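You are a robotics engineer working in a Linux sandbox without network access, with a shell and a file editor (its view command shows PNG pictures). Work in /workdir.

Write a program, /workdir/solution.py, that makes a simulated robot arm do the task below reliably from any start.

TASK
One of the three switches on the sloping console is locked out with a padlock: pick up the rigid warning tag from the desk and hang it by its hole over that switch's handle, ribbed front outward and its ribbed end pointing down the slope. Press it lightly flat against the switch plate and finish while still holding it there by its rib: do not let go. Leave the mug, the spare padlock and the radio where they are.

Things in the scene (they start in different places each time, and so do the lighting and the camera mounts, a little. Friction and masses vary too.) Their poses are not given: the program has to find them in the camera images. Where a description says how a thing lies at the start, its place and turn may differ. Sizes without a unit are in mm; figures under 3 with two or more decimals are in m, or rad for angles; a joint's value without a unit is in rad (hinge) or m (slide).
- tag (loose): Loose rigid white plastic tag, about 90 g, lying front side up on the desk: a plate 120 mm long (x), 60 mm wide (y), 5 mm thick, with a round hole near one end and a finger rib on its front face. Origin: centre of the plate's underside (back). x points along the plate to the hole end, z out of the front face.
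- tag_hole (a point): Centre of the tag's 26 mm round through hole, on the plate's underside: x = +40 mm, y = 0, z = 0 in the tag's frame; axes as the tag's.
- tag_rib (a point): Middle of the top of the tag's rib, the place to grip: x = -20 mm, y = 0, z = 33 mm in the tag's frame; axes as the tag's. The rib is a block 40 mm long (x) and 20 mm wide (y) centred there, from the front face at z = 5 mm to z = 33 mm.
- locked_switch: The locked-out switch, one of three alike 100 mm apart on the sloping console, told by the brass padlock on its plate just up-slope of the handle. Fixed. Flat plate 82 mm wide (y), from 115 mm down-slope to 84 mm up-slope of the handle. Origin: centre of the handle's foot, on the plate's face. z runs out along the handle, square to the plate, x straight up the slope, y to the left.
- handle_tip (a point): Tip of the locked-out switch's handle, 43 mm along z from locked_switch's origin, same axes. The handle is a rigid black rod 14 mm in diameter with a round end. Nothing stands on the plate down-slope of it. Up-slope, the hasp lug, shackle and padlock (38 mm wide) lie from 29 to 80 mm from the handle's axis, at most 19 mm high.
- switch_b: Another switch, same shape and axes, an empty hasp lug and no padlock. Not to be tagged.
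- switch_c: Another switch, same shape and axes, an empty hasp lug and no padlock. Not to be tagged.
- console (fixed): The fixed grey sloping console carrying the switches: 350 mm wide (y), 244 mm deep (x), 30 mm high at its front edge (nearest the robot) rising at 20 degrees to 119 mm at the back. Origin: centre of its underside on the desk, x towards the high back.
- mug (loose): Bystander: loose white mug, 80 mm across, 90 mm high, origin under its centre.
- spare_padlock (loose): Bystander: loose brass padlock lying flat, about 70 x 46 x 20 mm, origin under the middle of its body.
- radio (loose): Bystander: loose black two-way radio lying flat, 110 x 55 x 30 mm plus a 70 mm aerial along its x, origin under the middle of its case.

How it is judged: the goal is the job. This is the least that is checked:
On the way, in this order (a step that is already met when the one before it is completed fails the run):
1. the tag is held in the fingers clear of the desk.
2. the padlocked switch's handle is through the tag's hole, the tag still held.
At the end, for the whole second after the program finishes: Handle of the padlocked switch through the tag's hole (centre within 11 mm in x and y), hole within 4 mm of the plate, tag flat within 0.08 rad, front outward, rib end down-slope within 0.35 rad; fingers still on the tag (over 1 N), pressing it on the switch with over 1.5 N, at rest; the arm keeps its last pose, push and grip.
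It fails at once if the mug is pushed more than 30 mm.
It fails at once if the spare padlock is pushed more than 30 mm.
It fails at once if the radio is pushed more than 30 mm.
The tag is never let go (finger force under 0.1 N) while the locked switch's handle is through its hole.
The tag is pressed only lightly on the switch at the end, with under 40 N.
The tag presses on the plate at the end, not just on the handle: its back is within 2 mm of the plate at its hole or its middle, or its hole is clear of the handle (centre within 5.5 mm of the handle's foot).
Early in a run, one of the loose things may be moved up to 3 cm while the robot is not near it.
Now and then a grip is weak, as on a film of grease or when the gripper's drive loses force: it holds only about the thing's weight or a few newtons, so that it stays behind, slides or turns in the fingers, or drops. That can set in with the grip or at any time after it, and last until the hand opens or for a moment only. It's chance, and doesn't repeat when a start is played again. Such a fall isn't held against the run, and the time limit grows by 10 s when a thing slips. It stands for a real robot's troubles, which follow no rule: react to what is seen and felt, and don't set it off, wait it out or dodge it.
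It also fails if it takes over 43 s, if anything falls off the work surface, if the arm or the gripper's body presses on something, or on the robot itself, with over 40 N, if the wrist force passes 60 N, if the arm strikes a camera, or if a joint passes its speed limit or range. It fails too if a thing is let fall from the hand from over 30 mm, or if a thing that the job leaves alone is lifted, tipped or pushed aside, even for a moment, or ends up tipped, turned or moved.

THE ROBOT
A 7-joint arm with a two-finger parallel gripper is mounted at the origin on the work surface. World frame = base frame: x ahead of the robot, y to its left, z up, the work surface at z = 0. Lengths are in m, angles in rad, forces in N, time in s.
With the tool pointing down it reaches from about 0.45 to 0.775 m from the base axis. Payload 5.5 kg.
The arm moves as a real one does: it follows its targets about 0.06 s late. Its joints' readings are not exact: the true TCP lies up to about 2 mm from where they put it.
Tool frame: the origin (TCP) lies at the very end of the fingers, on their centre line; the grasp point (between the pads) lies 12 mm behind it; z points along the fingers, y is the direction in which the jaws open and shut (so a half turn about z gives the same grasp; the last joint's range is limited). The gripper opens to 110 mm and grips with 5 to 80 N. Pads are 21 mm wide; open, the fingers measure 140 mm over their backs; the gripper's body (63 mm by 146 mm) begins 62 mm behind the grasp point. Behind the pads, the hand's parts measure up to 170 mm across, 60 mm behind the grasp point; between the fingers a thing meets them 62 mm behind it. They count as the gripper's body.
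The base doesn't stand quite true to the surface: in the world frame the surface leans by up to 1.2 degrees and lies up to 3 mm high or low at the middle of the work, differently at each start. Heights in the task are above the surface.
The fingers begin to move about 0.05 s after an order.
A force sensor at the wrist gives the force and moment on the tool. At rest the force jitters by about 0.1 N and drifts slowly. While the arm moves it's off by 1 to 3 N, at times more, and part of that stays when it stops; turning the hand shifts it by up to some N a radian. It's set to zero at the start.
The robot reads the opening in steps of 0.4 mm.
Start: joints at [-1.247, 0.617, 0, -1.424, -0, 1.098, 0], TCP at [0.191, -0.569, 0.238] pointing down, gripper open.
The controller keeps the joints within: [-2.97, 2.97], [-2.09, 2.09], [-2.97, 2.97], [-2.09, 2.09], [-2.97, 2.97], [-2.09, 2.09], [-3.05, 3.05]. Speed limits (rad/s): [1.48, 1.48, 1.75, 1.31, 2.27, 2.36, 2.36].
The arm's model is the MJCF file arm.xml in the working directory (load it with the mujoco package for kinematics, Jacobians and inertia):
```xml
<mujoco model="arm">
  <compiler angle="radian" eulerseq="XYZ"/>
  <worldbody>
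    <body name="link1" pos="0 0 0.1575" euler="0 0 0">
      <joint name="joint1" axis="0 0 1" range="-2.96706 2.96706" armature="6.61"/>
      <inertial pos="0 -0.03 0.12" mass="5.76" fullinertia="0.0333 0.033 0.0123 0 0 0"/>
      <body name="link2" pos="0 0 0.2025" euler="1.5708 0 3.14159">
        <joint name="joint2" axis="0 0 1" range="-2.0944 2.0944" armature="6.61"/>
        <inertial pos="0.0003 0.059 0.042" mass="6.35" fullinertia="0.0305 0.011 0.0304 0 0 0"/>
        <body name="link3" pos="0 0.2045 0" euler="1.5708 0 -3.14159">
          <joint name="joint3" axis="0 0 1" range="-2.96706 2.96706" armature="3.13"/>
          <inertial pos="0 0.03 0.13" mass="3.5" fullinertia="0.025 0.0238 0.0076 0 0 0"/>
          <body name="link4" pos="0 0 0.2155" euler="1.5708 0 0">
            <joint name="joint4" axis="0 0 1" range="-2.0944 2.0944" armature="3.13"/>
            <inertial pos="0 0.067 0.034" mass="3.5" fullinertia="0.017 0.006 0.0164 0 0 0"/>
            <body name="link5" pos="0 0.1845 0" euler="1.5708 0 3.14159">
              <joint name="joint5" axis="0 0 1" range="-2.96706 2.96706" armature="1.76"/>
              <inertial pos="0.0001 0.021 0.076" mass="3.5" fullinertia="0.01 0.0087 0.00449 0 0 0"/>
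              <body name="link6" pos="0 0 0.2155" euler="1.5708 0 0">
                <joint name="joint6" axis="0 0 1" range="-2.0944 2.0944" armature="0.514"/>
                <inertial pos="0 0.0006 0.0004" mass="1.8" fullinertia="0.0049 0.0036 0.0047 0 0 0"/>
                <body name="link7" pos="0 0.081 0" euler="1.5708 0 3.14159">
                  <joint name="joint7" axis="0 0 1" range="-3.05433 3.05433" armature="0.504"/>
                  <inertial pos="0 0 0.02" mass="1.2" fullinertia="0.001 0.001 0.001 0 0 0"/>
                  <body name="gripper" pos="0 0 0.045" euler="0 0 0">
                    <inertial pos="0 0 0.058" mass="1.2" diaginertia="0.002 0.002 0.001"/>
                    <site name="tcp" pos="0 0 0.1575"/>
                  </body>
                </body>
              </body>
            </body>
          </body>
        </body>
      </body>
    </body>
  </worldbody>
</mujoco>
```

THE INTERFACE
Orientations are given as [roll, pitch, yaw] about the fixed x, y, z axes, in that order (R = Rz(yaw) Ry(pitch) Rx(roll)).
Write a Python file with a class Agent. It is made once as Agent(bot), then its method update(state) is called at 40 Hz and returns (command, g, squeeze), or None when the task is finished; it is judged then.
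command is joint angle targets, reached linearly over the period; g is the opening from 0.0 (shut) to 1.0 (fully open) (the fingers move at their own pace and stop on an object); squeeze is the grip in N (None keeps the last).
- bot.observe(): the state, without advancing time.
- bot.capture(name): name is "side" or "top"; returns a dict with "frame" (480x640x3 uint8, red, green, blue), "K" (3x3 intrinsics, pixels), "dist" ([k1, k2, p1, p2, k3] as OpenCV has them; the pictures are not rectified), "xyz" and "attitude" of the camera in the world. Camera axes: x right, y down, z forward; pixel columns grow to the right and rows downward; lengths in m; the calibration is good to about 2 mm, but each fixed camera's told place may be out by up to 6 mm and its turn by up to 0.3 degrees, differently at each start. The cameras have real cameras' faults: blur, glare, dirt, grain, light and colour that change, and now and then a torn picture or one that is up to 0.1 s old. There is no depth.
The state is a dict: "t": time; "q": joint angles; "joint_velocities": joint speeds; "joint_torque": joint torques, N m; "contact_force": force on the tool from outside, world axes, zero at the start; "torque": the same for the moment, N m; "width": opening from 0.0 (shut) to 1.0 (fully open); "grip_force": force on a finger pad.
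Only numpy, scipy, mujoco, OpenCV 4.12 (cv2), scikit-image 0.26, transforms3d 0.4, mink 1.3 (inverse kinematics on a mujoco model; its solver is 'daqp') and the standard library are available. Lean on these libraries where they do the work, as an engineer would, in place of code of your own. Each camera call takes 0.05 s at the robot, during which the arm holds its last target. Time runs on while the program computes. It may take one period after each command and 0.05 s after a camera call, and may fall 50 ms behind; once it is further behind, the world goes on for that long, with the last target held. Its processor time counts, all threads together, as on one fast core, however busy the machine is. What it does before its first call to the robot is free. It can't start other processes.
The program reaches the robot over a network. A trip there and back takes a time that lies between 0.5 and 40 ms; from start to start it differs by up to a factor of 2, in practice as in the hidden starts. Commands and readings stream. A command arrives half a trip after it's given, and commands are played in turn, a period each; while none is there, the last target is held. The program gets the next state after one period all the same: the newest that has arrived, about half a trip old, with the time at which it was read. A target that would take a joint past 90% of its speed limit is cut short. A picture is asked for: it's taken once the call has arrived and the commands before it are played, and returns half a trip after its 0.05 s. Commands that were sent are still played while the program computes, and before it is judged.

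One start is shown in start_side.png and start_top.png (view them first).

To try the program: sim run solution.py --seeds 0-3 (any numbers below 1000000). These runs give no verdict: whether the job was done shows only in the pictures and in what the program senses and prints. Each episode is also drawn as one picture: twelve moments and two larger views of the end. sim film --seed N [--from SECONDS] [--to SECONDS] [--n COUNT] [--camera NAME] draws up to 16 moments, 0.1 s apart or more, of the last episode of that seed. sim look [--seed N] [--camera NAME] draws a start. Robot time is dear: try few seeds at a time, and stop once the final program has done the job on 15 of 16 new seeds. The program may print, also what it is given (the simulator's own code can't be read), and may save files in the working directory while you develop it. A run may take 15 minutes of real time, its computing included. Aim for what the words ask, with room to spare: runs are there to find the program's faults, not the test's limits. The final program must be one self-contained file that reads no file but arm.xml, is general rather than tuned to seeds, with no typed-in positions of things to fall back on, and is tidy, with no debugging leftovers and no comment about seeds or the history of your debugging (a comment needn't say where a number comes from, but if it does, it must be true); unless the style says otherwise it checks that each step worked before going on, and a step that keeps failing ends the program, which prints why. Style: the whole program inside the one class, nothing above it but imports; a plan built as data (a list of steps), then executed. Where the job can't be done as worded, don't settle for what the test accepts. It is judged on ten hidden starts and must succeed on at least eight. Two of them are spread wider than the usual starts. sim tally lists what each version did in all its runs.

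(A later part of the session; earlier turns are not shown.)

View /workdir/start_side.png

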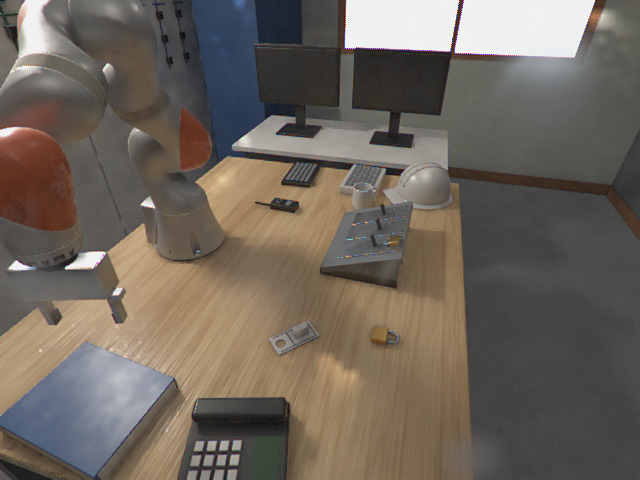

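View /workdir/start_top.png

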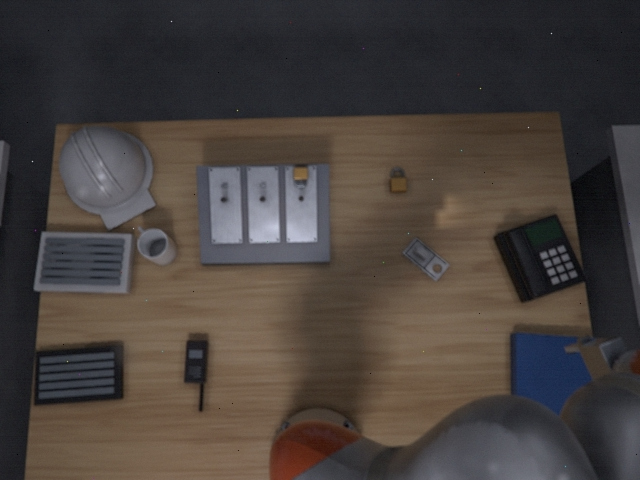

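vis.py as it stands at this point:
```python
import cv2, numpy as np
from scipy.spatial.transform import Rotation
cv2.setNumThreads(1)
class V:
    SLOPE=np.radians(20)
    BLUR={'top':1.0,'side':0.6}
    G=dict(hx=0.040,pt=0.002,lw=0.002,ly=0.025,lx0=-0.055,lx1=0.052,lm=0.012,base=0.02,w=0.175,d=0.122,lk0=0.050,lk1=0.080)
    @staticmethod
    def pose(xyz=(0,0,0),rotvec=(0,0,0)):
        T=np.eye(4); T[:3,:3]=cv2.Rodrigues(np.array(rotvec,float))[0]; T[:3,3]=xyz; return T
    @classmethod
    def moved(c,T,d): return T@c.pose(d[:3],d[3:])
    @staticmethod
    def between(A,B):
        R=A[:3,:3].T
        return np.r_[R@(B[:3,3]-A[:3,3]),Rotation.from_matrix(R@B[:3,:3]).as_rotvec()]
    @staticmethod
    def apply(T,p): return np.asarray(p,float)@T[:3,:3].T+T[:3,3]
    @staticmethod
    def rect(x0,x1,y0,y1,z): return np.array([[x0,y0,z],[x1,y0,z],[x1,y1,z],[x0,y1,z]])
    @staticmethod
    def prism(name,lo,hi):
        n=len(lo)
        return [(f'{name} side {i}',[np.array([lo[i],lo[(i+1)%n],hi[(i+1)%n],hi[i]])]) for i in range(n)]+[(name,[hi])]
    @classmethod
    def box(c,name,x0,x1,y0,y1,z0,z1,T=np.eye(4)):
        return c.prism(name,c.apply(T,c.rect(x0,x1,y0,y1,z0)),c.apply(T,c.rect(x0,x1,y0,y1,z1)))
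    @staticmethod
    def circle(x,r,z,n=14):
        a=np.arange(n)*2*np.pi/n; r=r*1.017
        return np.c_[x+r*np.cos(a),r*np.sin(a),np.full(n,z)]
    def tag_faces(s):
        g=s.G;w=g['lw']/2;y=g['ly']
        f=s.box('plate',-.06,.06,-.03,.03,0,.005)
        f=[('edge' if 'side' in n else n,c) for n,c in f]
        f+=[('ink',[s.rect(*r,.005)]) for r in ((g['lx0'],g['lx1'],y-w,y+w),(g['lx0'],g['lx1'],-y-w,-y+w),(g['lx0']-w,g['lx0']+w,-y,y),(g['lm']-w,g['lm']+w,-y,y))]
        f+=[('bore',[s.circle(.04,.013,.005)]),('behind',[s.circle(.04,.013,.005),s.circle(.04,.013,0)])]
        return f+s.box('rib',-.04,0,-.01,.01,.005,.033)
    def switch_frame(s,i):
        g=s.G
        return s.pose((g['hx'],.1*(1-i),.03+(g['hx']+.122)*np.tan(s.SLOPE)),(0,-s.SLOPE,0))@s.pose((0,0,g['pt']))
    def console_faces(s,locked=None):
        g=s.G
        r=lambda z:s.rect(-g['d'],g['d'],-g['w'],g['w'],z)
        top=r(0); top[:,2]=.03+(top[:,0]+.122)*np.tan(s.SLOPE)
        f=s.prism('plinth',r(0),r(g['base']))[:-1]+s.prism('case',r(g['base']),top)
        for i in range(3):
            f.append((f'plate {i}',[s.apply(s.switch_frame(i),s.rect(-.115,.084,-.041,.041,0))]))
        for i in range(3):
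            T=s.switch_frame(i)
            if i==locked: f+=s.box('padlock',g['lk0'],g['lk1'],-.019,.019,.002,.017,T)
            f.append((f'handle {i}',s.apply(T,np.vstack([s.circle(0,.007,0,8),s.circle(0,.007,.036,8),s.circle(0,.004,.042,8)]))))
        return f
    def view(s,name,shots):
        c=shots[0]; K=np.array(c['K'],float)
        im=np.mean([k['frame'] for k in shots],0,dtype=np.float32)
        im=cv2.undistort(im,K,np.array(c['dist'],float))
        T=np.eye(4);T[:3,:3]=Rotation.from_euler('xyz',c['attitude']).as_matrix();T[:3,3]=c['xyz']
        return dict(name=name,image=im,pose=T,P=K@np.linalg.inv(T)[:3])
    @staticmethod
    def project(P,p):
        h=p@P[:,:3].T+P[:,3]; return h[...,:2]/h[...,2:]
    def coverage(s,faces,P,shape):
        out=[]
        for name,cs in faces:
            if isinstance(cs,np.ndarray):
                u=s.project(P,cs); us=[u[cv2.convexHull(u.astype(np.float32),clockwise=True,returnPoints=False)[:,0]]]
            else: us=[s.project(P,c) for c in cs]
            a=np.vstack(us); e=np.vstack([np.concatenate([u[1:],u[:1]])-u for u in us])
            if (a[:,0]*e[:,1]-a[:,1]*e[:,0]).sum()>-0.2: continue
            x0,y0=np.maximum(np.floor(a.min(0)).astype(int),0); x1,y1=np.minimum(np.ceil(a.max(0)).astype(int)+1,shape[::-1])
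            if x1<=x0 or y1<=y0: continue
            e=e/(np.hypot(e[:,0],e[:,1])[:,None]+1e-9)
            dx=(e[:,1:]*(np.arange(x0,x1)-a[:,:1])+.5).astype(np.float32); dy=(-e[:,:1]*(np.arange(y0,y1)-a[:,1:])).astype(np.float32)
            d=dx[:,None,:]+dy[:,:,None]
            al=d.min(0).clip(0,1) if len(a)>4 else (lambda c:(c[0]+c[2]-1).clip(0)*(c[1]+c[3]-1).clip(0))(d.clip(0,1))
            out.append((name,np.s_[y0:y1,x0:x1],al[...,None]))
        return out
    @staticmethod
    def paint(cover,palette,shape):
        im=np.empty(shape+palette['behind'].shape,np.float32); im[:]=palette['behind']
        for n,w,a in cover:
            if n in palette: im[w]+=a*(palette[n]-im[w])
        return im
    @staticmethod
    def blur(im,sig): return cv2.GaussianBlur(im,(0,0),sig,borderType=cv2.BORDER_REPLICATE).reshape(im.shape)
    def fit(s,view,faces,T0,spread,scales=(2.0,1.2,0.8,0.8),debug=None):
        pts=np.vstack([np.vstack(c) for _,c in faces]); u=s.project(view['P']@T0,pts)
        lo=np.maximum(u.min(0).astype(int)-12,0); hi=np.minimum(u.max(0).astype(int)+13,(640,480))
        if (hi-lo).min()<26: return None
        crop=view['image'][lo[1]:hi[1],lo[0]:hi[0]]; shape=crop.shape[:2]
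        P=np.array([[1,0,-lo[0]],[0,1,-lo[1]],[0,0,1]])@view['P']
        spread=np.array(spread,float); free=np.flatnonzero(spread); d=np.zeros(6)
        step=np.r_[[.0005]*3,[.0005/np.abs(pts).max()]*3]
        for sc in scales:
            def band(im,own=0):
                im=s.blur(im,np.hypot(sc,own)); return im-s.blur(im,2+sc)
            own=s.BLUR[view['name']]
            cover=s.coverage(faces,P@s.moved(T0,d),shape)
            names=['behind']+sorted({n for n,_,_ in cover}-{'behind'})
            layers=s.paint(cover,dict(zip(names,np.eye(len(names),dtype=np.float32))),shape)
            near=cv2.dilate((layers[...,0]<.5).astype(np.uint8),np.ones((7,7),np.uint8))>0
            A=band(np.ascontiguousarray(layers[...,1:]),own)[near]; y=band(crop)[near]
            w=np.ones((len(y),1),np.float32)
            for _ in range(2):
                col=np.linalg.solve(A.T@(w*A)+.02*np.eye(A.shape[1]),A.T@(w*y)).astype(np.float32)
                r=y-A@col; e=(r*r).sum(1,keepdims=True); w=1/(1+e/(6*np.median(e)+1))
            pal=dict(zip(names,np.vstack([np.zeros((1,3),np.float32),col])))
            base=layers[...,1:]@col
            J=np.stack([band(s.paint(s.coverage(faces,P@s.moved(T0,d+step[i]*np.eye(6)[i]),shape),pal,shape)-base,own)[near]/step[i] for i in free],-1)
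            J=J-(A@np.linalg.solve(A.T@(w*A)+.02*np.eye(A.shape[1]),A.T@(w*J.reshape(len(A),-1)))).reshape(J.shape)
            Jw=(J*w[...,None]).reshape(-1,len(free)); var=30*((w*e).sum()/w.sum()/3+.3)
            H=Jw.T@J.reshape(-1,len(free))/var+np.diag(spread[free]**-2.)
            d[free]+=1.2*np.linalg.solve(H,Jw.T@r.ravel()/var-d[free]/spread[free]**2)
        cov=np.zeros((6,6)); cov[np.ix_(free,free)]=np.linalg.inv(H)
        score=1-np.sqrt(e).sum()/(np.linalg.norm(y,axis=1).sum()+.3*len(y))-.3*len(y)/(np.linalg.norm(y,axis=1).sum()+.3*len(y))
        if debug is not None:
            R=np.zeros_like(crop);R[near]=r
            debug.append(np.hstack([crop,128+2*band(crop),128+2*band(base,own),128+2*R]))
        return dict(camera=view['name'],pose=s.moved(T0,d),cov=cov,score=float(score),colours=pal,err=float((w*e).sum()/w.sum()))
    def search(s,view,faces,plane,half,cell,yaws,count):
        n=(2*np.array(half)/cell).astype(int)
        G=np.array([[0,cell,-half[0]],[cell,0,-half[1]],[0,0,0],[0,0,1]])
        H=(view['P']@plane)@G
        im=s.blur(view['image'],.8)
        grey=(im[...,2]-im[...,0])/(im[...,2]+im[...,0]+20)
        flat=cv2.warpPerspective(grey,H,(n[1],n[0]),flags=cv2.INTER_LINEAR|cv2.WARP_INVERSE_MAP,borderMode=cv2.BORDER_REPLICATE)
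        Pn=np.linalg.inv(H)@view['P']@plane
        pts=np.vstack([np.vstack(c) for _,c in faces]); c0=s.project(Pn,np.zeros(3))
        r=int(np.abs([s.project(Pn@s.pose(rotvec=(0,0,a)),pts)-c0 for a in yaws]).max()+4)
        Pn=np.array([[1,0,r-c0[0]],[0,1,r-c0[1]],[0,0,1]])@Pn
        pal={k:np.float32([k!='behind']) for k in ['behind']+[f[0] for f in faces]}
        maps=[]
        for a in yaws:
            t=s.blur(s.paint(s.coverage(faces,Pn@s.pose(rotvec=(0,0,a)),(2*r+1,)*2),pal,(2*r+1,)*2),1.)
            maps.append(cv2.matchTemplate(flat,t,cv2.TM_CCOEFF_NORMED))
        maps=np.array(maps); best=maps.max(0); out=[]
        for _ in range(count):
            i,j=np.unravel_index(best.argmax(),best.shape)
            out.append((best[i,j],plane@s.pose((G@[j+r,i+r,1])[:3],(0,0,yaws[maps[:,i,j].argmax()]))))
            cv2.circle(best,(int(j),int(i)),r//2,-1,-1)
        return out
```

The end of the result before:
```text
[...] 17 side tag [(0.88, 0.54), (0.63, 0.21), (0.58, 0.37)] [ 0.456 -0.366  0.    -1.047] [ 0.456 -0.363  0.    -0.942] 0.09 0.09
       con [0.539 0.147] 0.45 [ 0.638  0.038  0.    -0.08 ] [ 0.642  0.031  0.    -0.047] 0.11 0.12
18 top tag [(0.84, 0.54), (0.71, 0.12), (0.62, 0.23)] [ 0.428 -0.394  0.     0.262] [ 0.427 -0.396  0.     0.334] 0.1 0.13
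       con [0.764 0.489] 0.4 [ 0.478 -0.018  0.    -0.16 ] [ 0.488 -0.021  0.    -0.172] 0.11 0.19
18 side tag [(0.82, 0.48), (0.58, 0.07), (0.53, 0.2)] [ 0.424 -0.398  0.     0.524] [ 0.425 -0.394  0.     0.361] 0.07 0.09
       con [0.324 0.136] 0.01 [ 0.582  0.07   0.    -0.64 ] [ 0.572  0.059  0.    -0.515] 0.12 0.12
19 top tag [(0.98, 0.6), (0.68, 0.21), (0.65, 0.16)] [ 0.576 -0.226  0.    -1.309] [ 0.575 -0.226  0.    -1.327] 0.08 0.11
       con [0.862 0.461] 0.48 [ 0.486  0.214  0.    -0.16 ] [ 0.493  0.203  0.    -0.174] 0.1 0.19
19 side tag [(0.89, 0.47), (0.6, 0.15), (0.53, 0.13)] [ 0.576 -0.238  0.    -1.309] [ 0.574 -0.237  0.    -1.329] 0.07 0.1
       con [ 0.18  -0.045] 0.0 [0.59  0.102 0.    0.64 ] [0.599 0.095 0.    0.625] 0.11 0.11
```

```bash
cd /workdir; cat > t2.py <<'E'
import os;os.environ['OPENBLAS_NUM_THREADS']='1'
import pickle,glob,time
from vis import *
np.set_printoptions(precision=3,suppress=True,linewidth=200)
v=V(); res=pickle.load(open('res.pkl','rb'))
L=[2,1,0,1,1,0,2,1,0,1,1,2,0,0,1,1,0,2,2,0]
W=[];S=(.01,.01,.01,.02,.02,.1)
for k,f in enumerate(sorted(glob.glob('data/g*.pkl'))):
    d=pickle.load(open(f,'rb'))
    for n in ('top','side'):
        w=v.view(n,d[n]); T=res[k]['top'][0]['pose'];C=res[k]['top'][1]['pose']
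        T=v.fit(w,v.tag_faces(),T,(.02,.02,0,0,0,.1),(3,2,1.2,1.2,.8))['pose'];C=v.fit(w,v.console_faces(L[k]),C,(.02,.02,0,0,0,.1),(4,3,2,1.2,.8))['pose']
        W.append([w,T,C,L[k]])
pickle.dump(W,open('W.pkl','wb'))
rows=[]
for w,T,C,l in W[:6]:
    D=[]; a=v.fit(w,v.tag_faces(),T,S,debug=D); b=v.fit(w,v.console_faces(l),C,S,debug=D)
    print(np.sqrt(np.diag(a['cov']))*1e3,np.sqrt(np.diag(b['cov']))*1e3)
    rows.append(np.hstack([cv2.resize(x.clip(0,255).astype(np.uint8),(1000,280),interpolation=cv2.INTER_CUBIC) for x in D]))
cv2.imwrite('o.png',np.vstack(rows)[...,::-1])
E
python3 t2.py
```

View /workdir/o.png

```text
[ 0.225  0.35   1.038 13.009 15.359  7.421] [0.262 0.277 0.809 3.564 4.335 1.267]
[0.418 0.581 0.979 8.507 6.388 5.338] [0.398 1.558 1.215 1.913 3.042 2.063]
[ 0.893  0.27   2.577 13.037 10.784  6.776] [0.171 0.272 0.946 2.952 3.684 0.91 ]
[ 0.598  0.502  0.772 10.761  9.561  7.79 ] [0.51  1.49  1.176 2.065 2.74  1.774]
[ 0.276  0.506  1.188 14.319 13.875  8.526] [0.22  0.213 0.506 2.758 3.067 0.912]
[ 1.031  1.658  2.716 14.99  17.123 14.409] [0.261 1.06  0.793 1.434 2.081 1.484]
```

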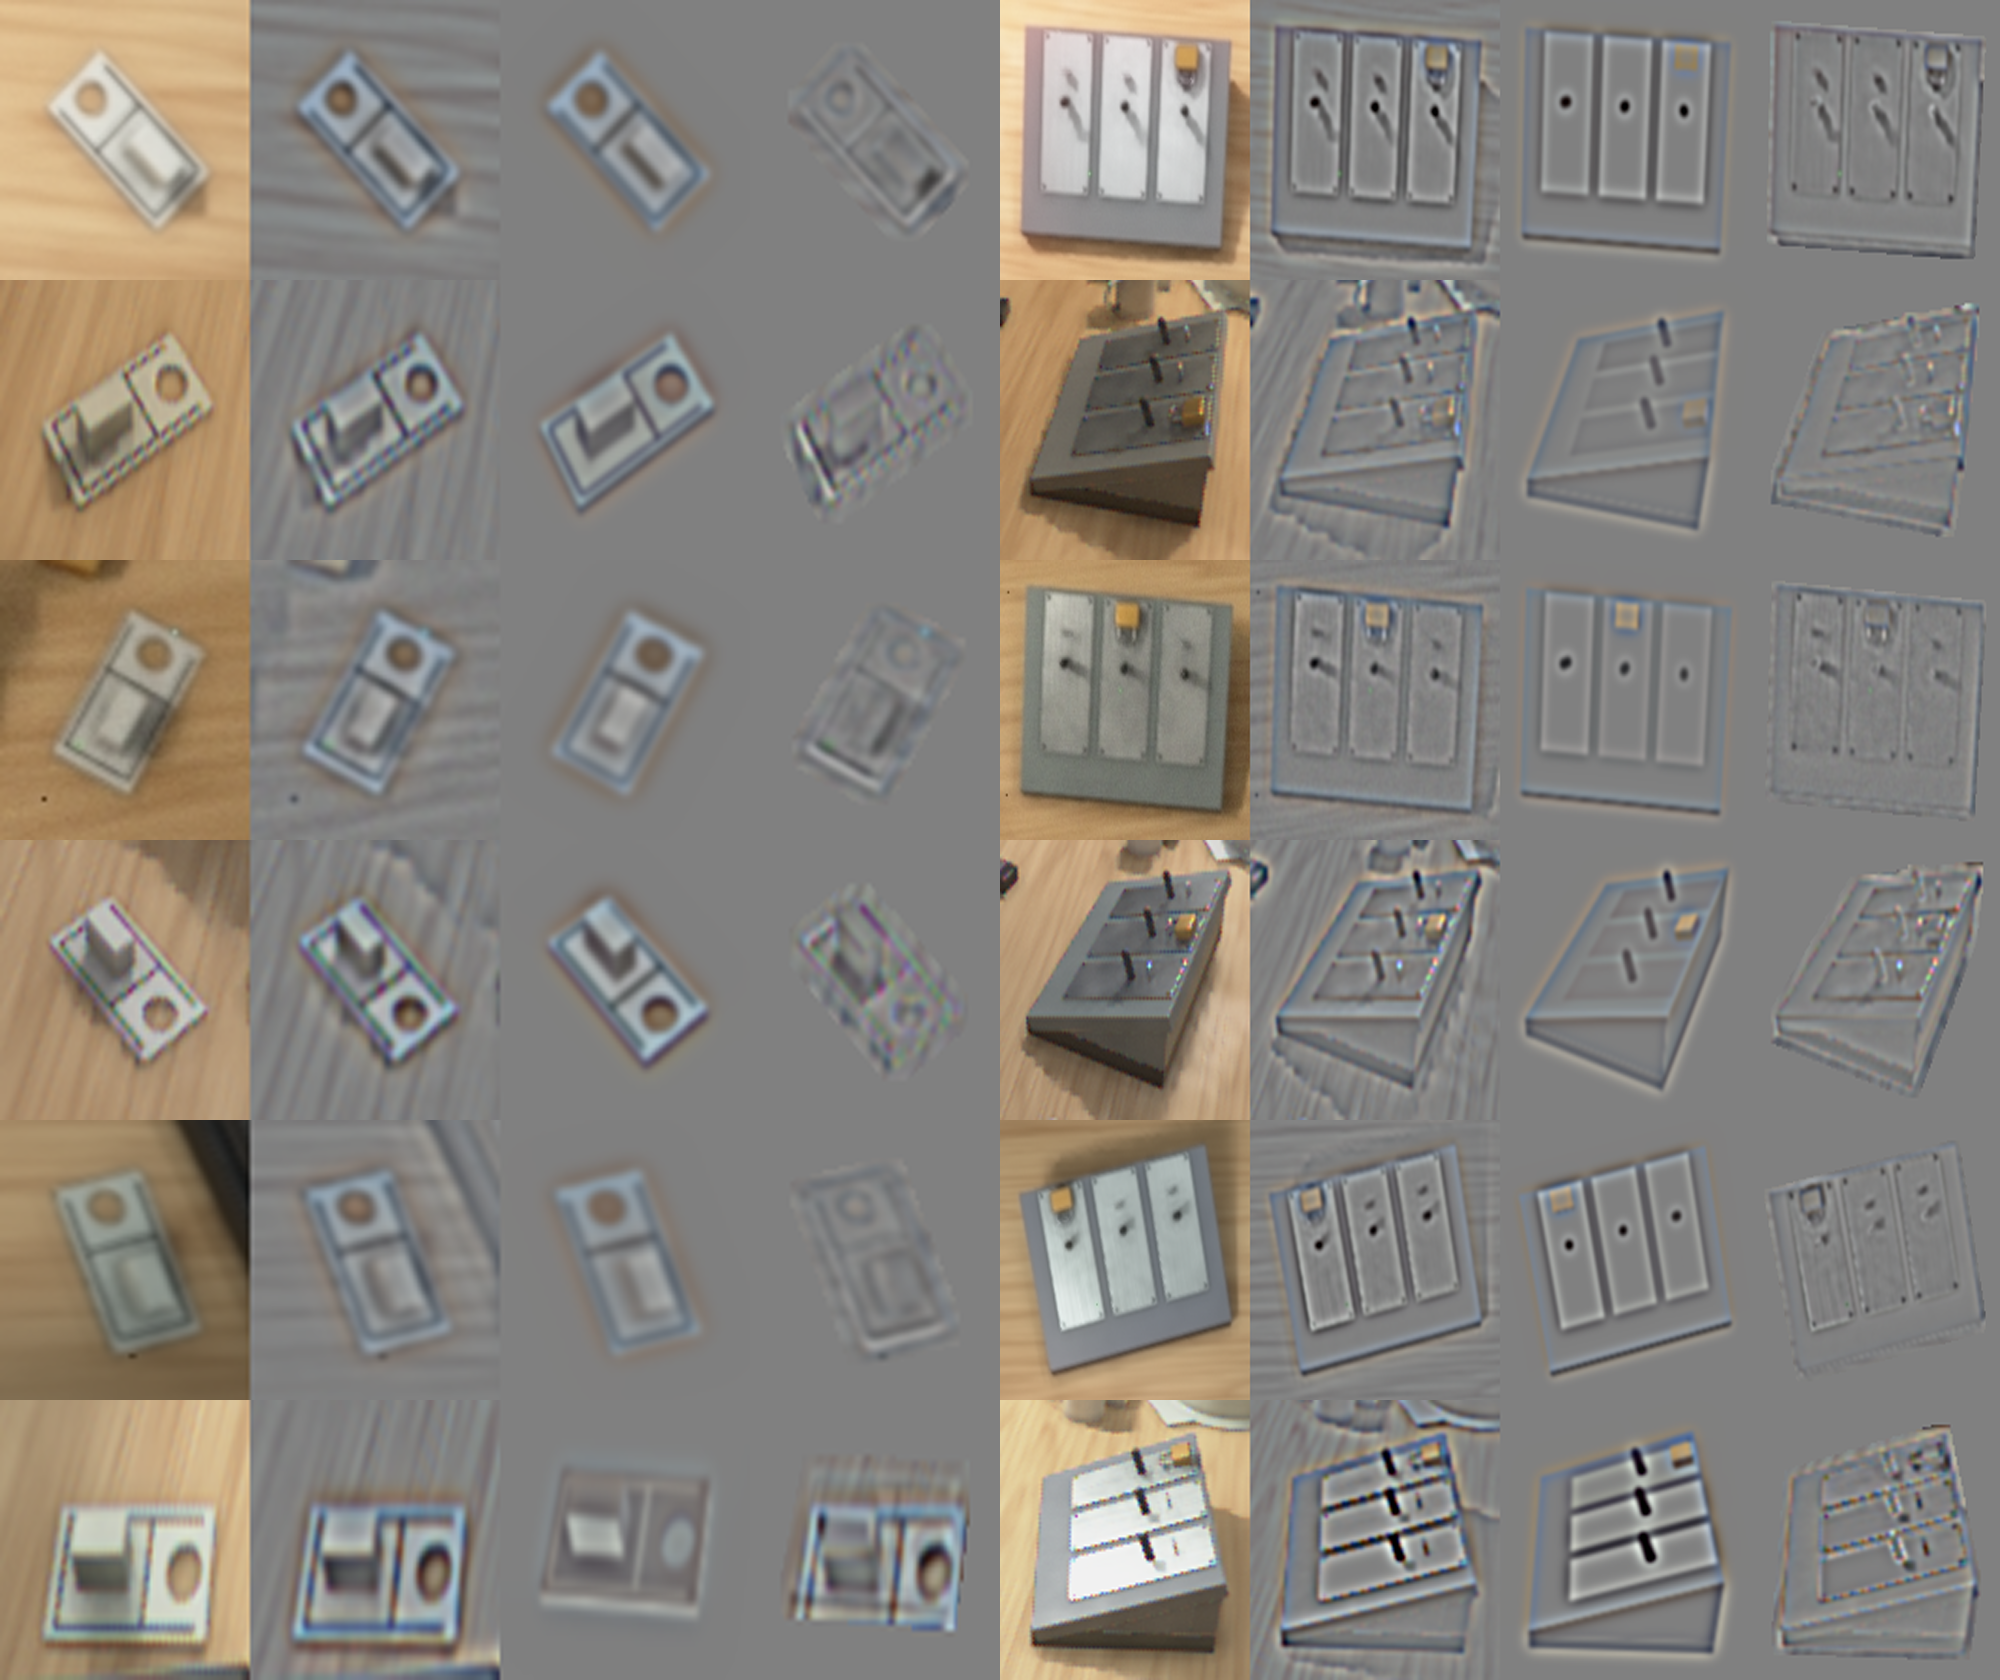

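```bash
cd /workdir; cat > t3.py <<'E'
import os;os.environ['OPENBLAS_NUM_THREADS']='1'
import pickle,glob,time
from vis import *
v=V();W=pickle.load(open('W.pkl','rb'));S=(.01,.01,.01,.02,.02,.1)
acc={}
def add(key,w,T,o,ex,ey,sz):
    G=np.c_[np.r_[ex,0],np.r_[ey,0],np.r_[o,1]]
    im=cv2.warpPerspective(w['image'],w['P']@T@G,sz,flags=cv2.INTER_CUBIC|cv2.WARP_INVERSE_MAP)
    acc.setdefault(key,[]).append(im/im.mean()*130)
for w,T,C,l in W:
    a=v.fit(w,v.tag_faces(),T,S); b=v.fit(w,v.console_faces(l),C,S);print(w['name'],round(a['score'],2),round(b['score'],2),end='; ')
    if a['score']>.4: add('t'+w['name'],w,a['pose'],(-.075,.05,.005),(.00025,0,0),(0,-.00025,0),(600,400))
    if b['score']>.22:
        if w['name']=='side':
            add('s',w,b['pose'],(-.15,-.175,.17),(.0005,0,0),(0,0,-.0005),(600,400))
            add('h',w,b['pose']@v.switch_frame(2),(-.2,0,.1),(.0005,0,0),(0,0,-.0005),(600,400))
        add('p'+w['name'],w,b['pose']@v.switch_frame(l),(-.2,.1,0),(.0005,0,0),(0,-.0005,0),(600,400))
I=[np.mean(acc[k],0).clip(0,255).astype(np.uint8) for k in ('ttop','tside','s','h','ptop','pside')]
cv2.imwrite('o.png',np.vstack([np.hstack(I[i:i+2]) for i in (0,2,4)])[...,::-1])
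E
python3 t3.py
```

View /workdir/o.png

```text
top 0.59 0.46; side 0.51 0.31; top 0.52 0.42; side 0.54 0.32; top 0.52 0.6; side 0.17 0.52; top 0.56 0.49; side 0.62 0.45; top 0.51 0.59; side 0.56 0.29; top 0.6 0.61; side 0.51 0.26; top 0.5 0.46; side 0.5 0.4; top 0.61 0.57; side 0.48 0.43; top 0.6 0.54; side 0.58 0.5; top 0.6 0.55; side 0.57 0.37; top 0.55 0.61; side 0.48 0.24; top 0.43 0.48; side 0.57 0.31; top 0.56 0.54; side 0.65 0.42; top 0.6 0.59; side 0.58 0.33; top 0.64 0.32; side 0.53 0.4; top 0.59 0.48; side 0.55 0.5; top 0.57 0.53; side 0.48 0.39; top 0.51 0.61; side 0.54 0.52; top 0.56 0.41; side 0.49 0.33; top 0.6 0.54; side 0.47 0.43;
```

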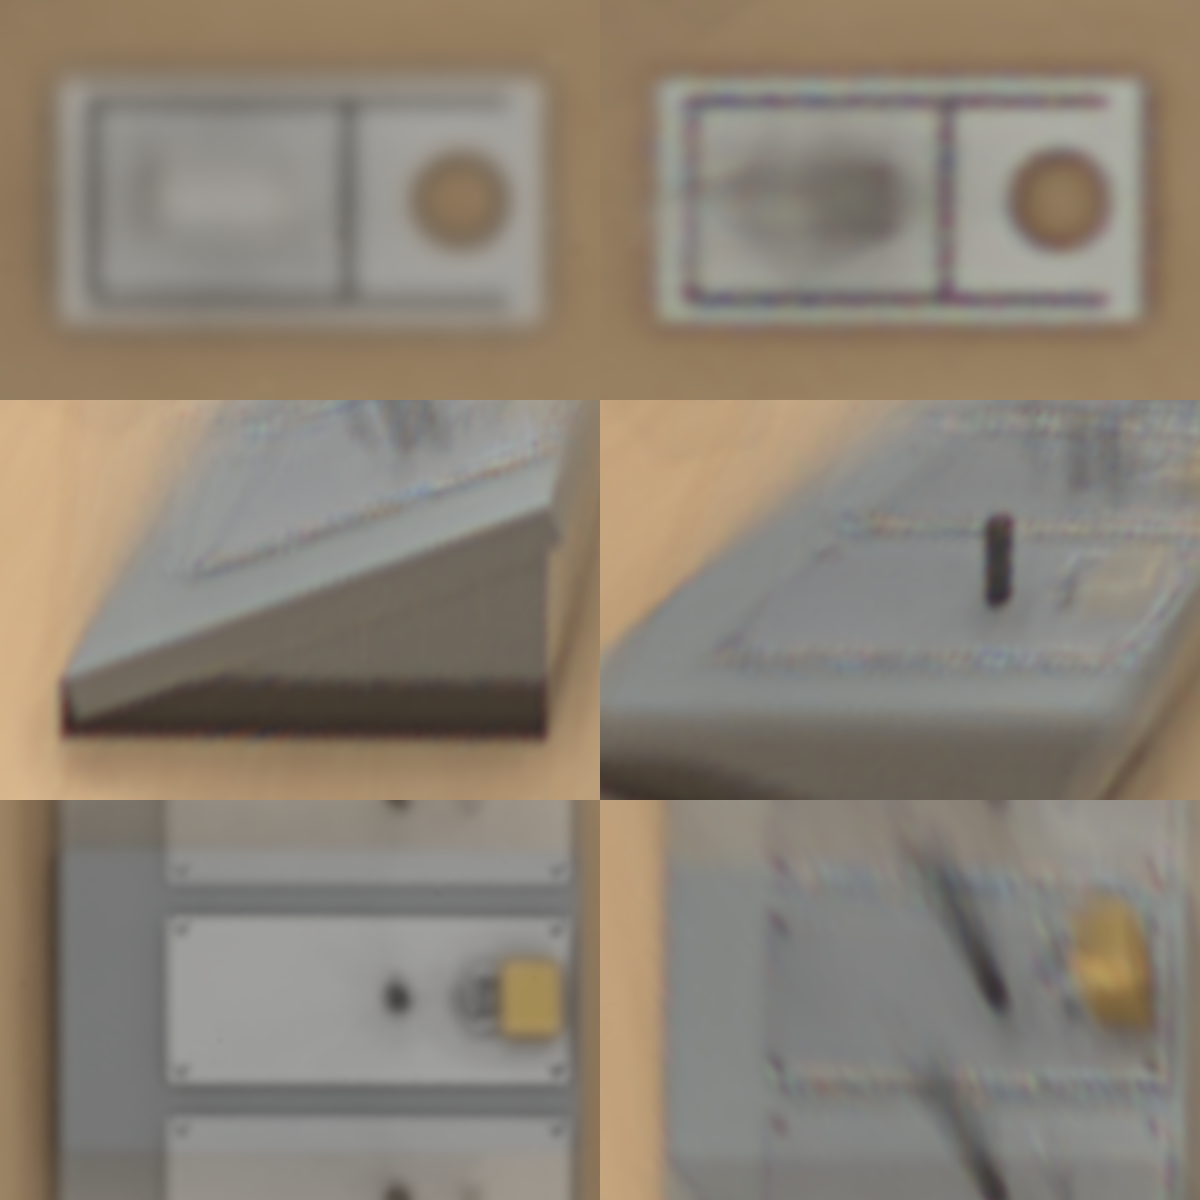

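```bash
cd /workdir; python3 - <<'E'
s=open('vis.py').read()
s=s.replace("lx0=-0.055","lx0=-0.052").replace("base=0.02,","base=0.03,ts=0.02,hr=0.007,hh=0.0,hd=0.0,")
s=s.replace("""        f=s.prism('plinth',r(0),r(g['base']))[:-1]+s.prism('case',r(g['base']),top)
""","""        under=top-g['ts']*np.array([-np.sin(s.SLOPE),0,np.cos(s.SLOPE)])
        f=s.prism('plinth',r(0),r(g['base']))[:-1]+s.prism('case',r(g['base']),top)[:-1]+s.prism('case',under,top)
""")
s=s.replace("s.circle(0,.007,0,8),s.circle(0,.007,.036,8),s.circle(0,.004,.042,8)","s.circle(g['hd'],g['hr'],0,8),s.circle(g['hd'],g['hr'],.037+g['hh'],8),s.circle(g['hd'],.004,.042+g['hh'],8)")
open('vis.py','w').write(s)
E
cat > t4.py <<'E'
import os;os.environ['OPENBLAS_NUM_THREADS']='1'
import pickle,glob,time
from multiprocessing import Pool
from vis import *
np.set_printoptions(precision=3,suppress=True,linewidth=200)
v=V();W=pickle.load(open('W.pkl','rb'));S=(.02,.02,.02,.03,.03,.1)
for x in W:
    x[1]=v.fit(x[0],v.tag_faces(),x[1],S)['pose'];x[2]=v.fit(x[0],v.console_faces(x[3]),x[2],S)['pose']
G0=dict(V.G)
def ev(a):
    k,dl,con=a; v.G=dict(G0); v.BLUR=dict(V.BLUR)
    if k=='blur': v.BLUR={n:b+dl*200 for n,b in V.BLUR.items()}
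    else: v.G[k]+=dl
    sc=np.array([v.fit(w,v.console_faces(l) if con else v.tag_faces(),C if con else T,S,(.8,.8,.8))['score'] for w,T,C,l in W])
    return sc[::2].mean(),sc[1::2].mean()
ds=np.array([-2,-1,0,1,2])*.001
with Pool(4) as p:
  for k,con,m in [('blur',0,1),('lw',0,.5),('ly',0,.5),('lx0',0,.5),('lx1',0,1),('lm',0,.5),('blur',1,1),('hx',1,1),('pt',1,1),('hd',1,1),('hr',1,1),('hh',1,1),('w',1,1),('d',1,1)]:
    r=np.array(p.map(ev,[(k,d*m,con) for d in ds])); print(k,G0.get(k),m,r.T[0],r.T[1])
E
python3 t4.py
```

```text
blur None 1 [0.609 0.615 0.605 0.581 0.55 ] [0.532 0.539 0.541 0.532 0.513]
lw 0.002 0.5 [0.6   0.604 0.605 0.605 0.605] [0.538 0.54  0.541 0.541 0.541]
ly 0.025 0.5 [0.595 0.606 0.605 0.592 0.573] [0.529 0.541 0.541 0.529 0.509]
lx0 -0.052 0.5 [0.595 0.601 0.605 0.607 0.608] [0.538 0.54  0.541 0.541 0.539]
lx1 0.052 1 [0.602 0.604 0.605 0.605 0.605] [0.54  0.541 0.541 0.54  0.538]
lm 0.012 0.5 [0.604 0.606 0.605 0.603 0.598] [0.542 0.542 0.541 0.538 0.534]
blur None 1 [0.518 0.523 0.521 0.51  0.492] [0.405 0.407 0.408 0.404 0.395]
hx 0.04 1 [0.523 0.524 0.521 0.514 0.505] [0.418 0.414 0.408 0.4   0.391]
pt 0.002 1 [0.518 0.519 0.521 0.522 0.523] [0.393 0.401 0.408 0.412 0.415]
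hd 0.0 1 [0.513 0.518 0.521 0.521 0.52 ] [0.414 0.412 0.408 0.401 0.393]
hr 0.007 1 [0.523 0.523 0.521 0.516 0.511] [0.408 0.41  0.408 0.401 0.394]
hh 0.0 1 [0.521 0.521 0.521 0.521 0.52 ] [0.408 0.408 0.408 0.406 0.405]
w 0.175 1 [0.521 0.521 0.521 0.518 0.512] [0.41  0.409 0.408 0.405 0.402]
d 0.122 1 [0.52  0.522 0.521 0.515 0.505] [0.405 0.411 0.408 0.387 0.39 ]
```

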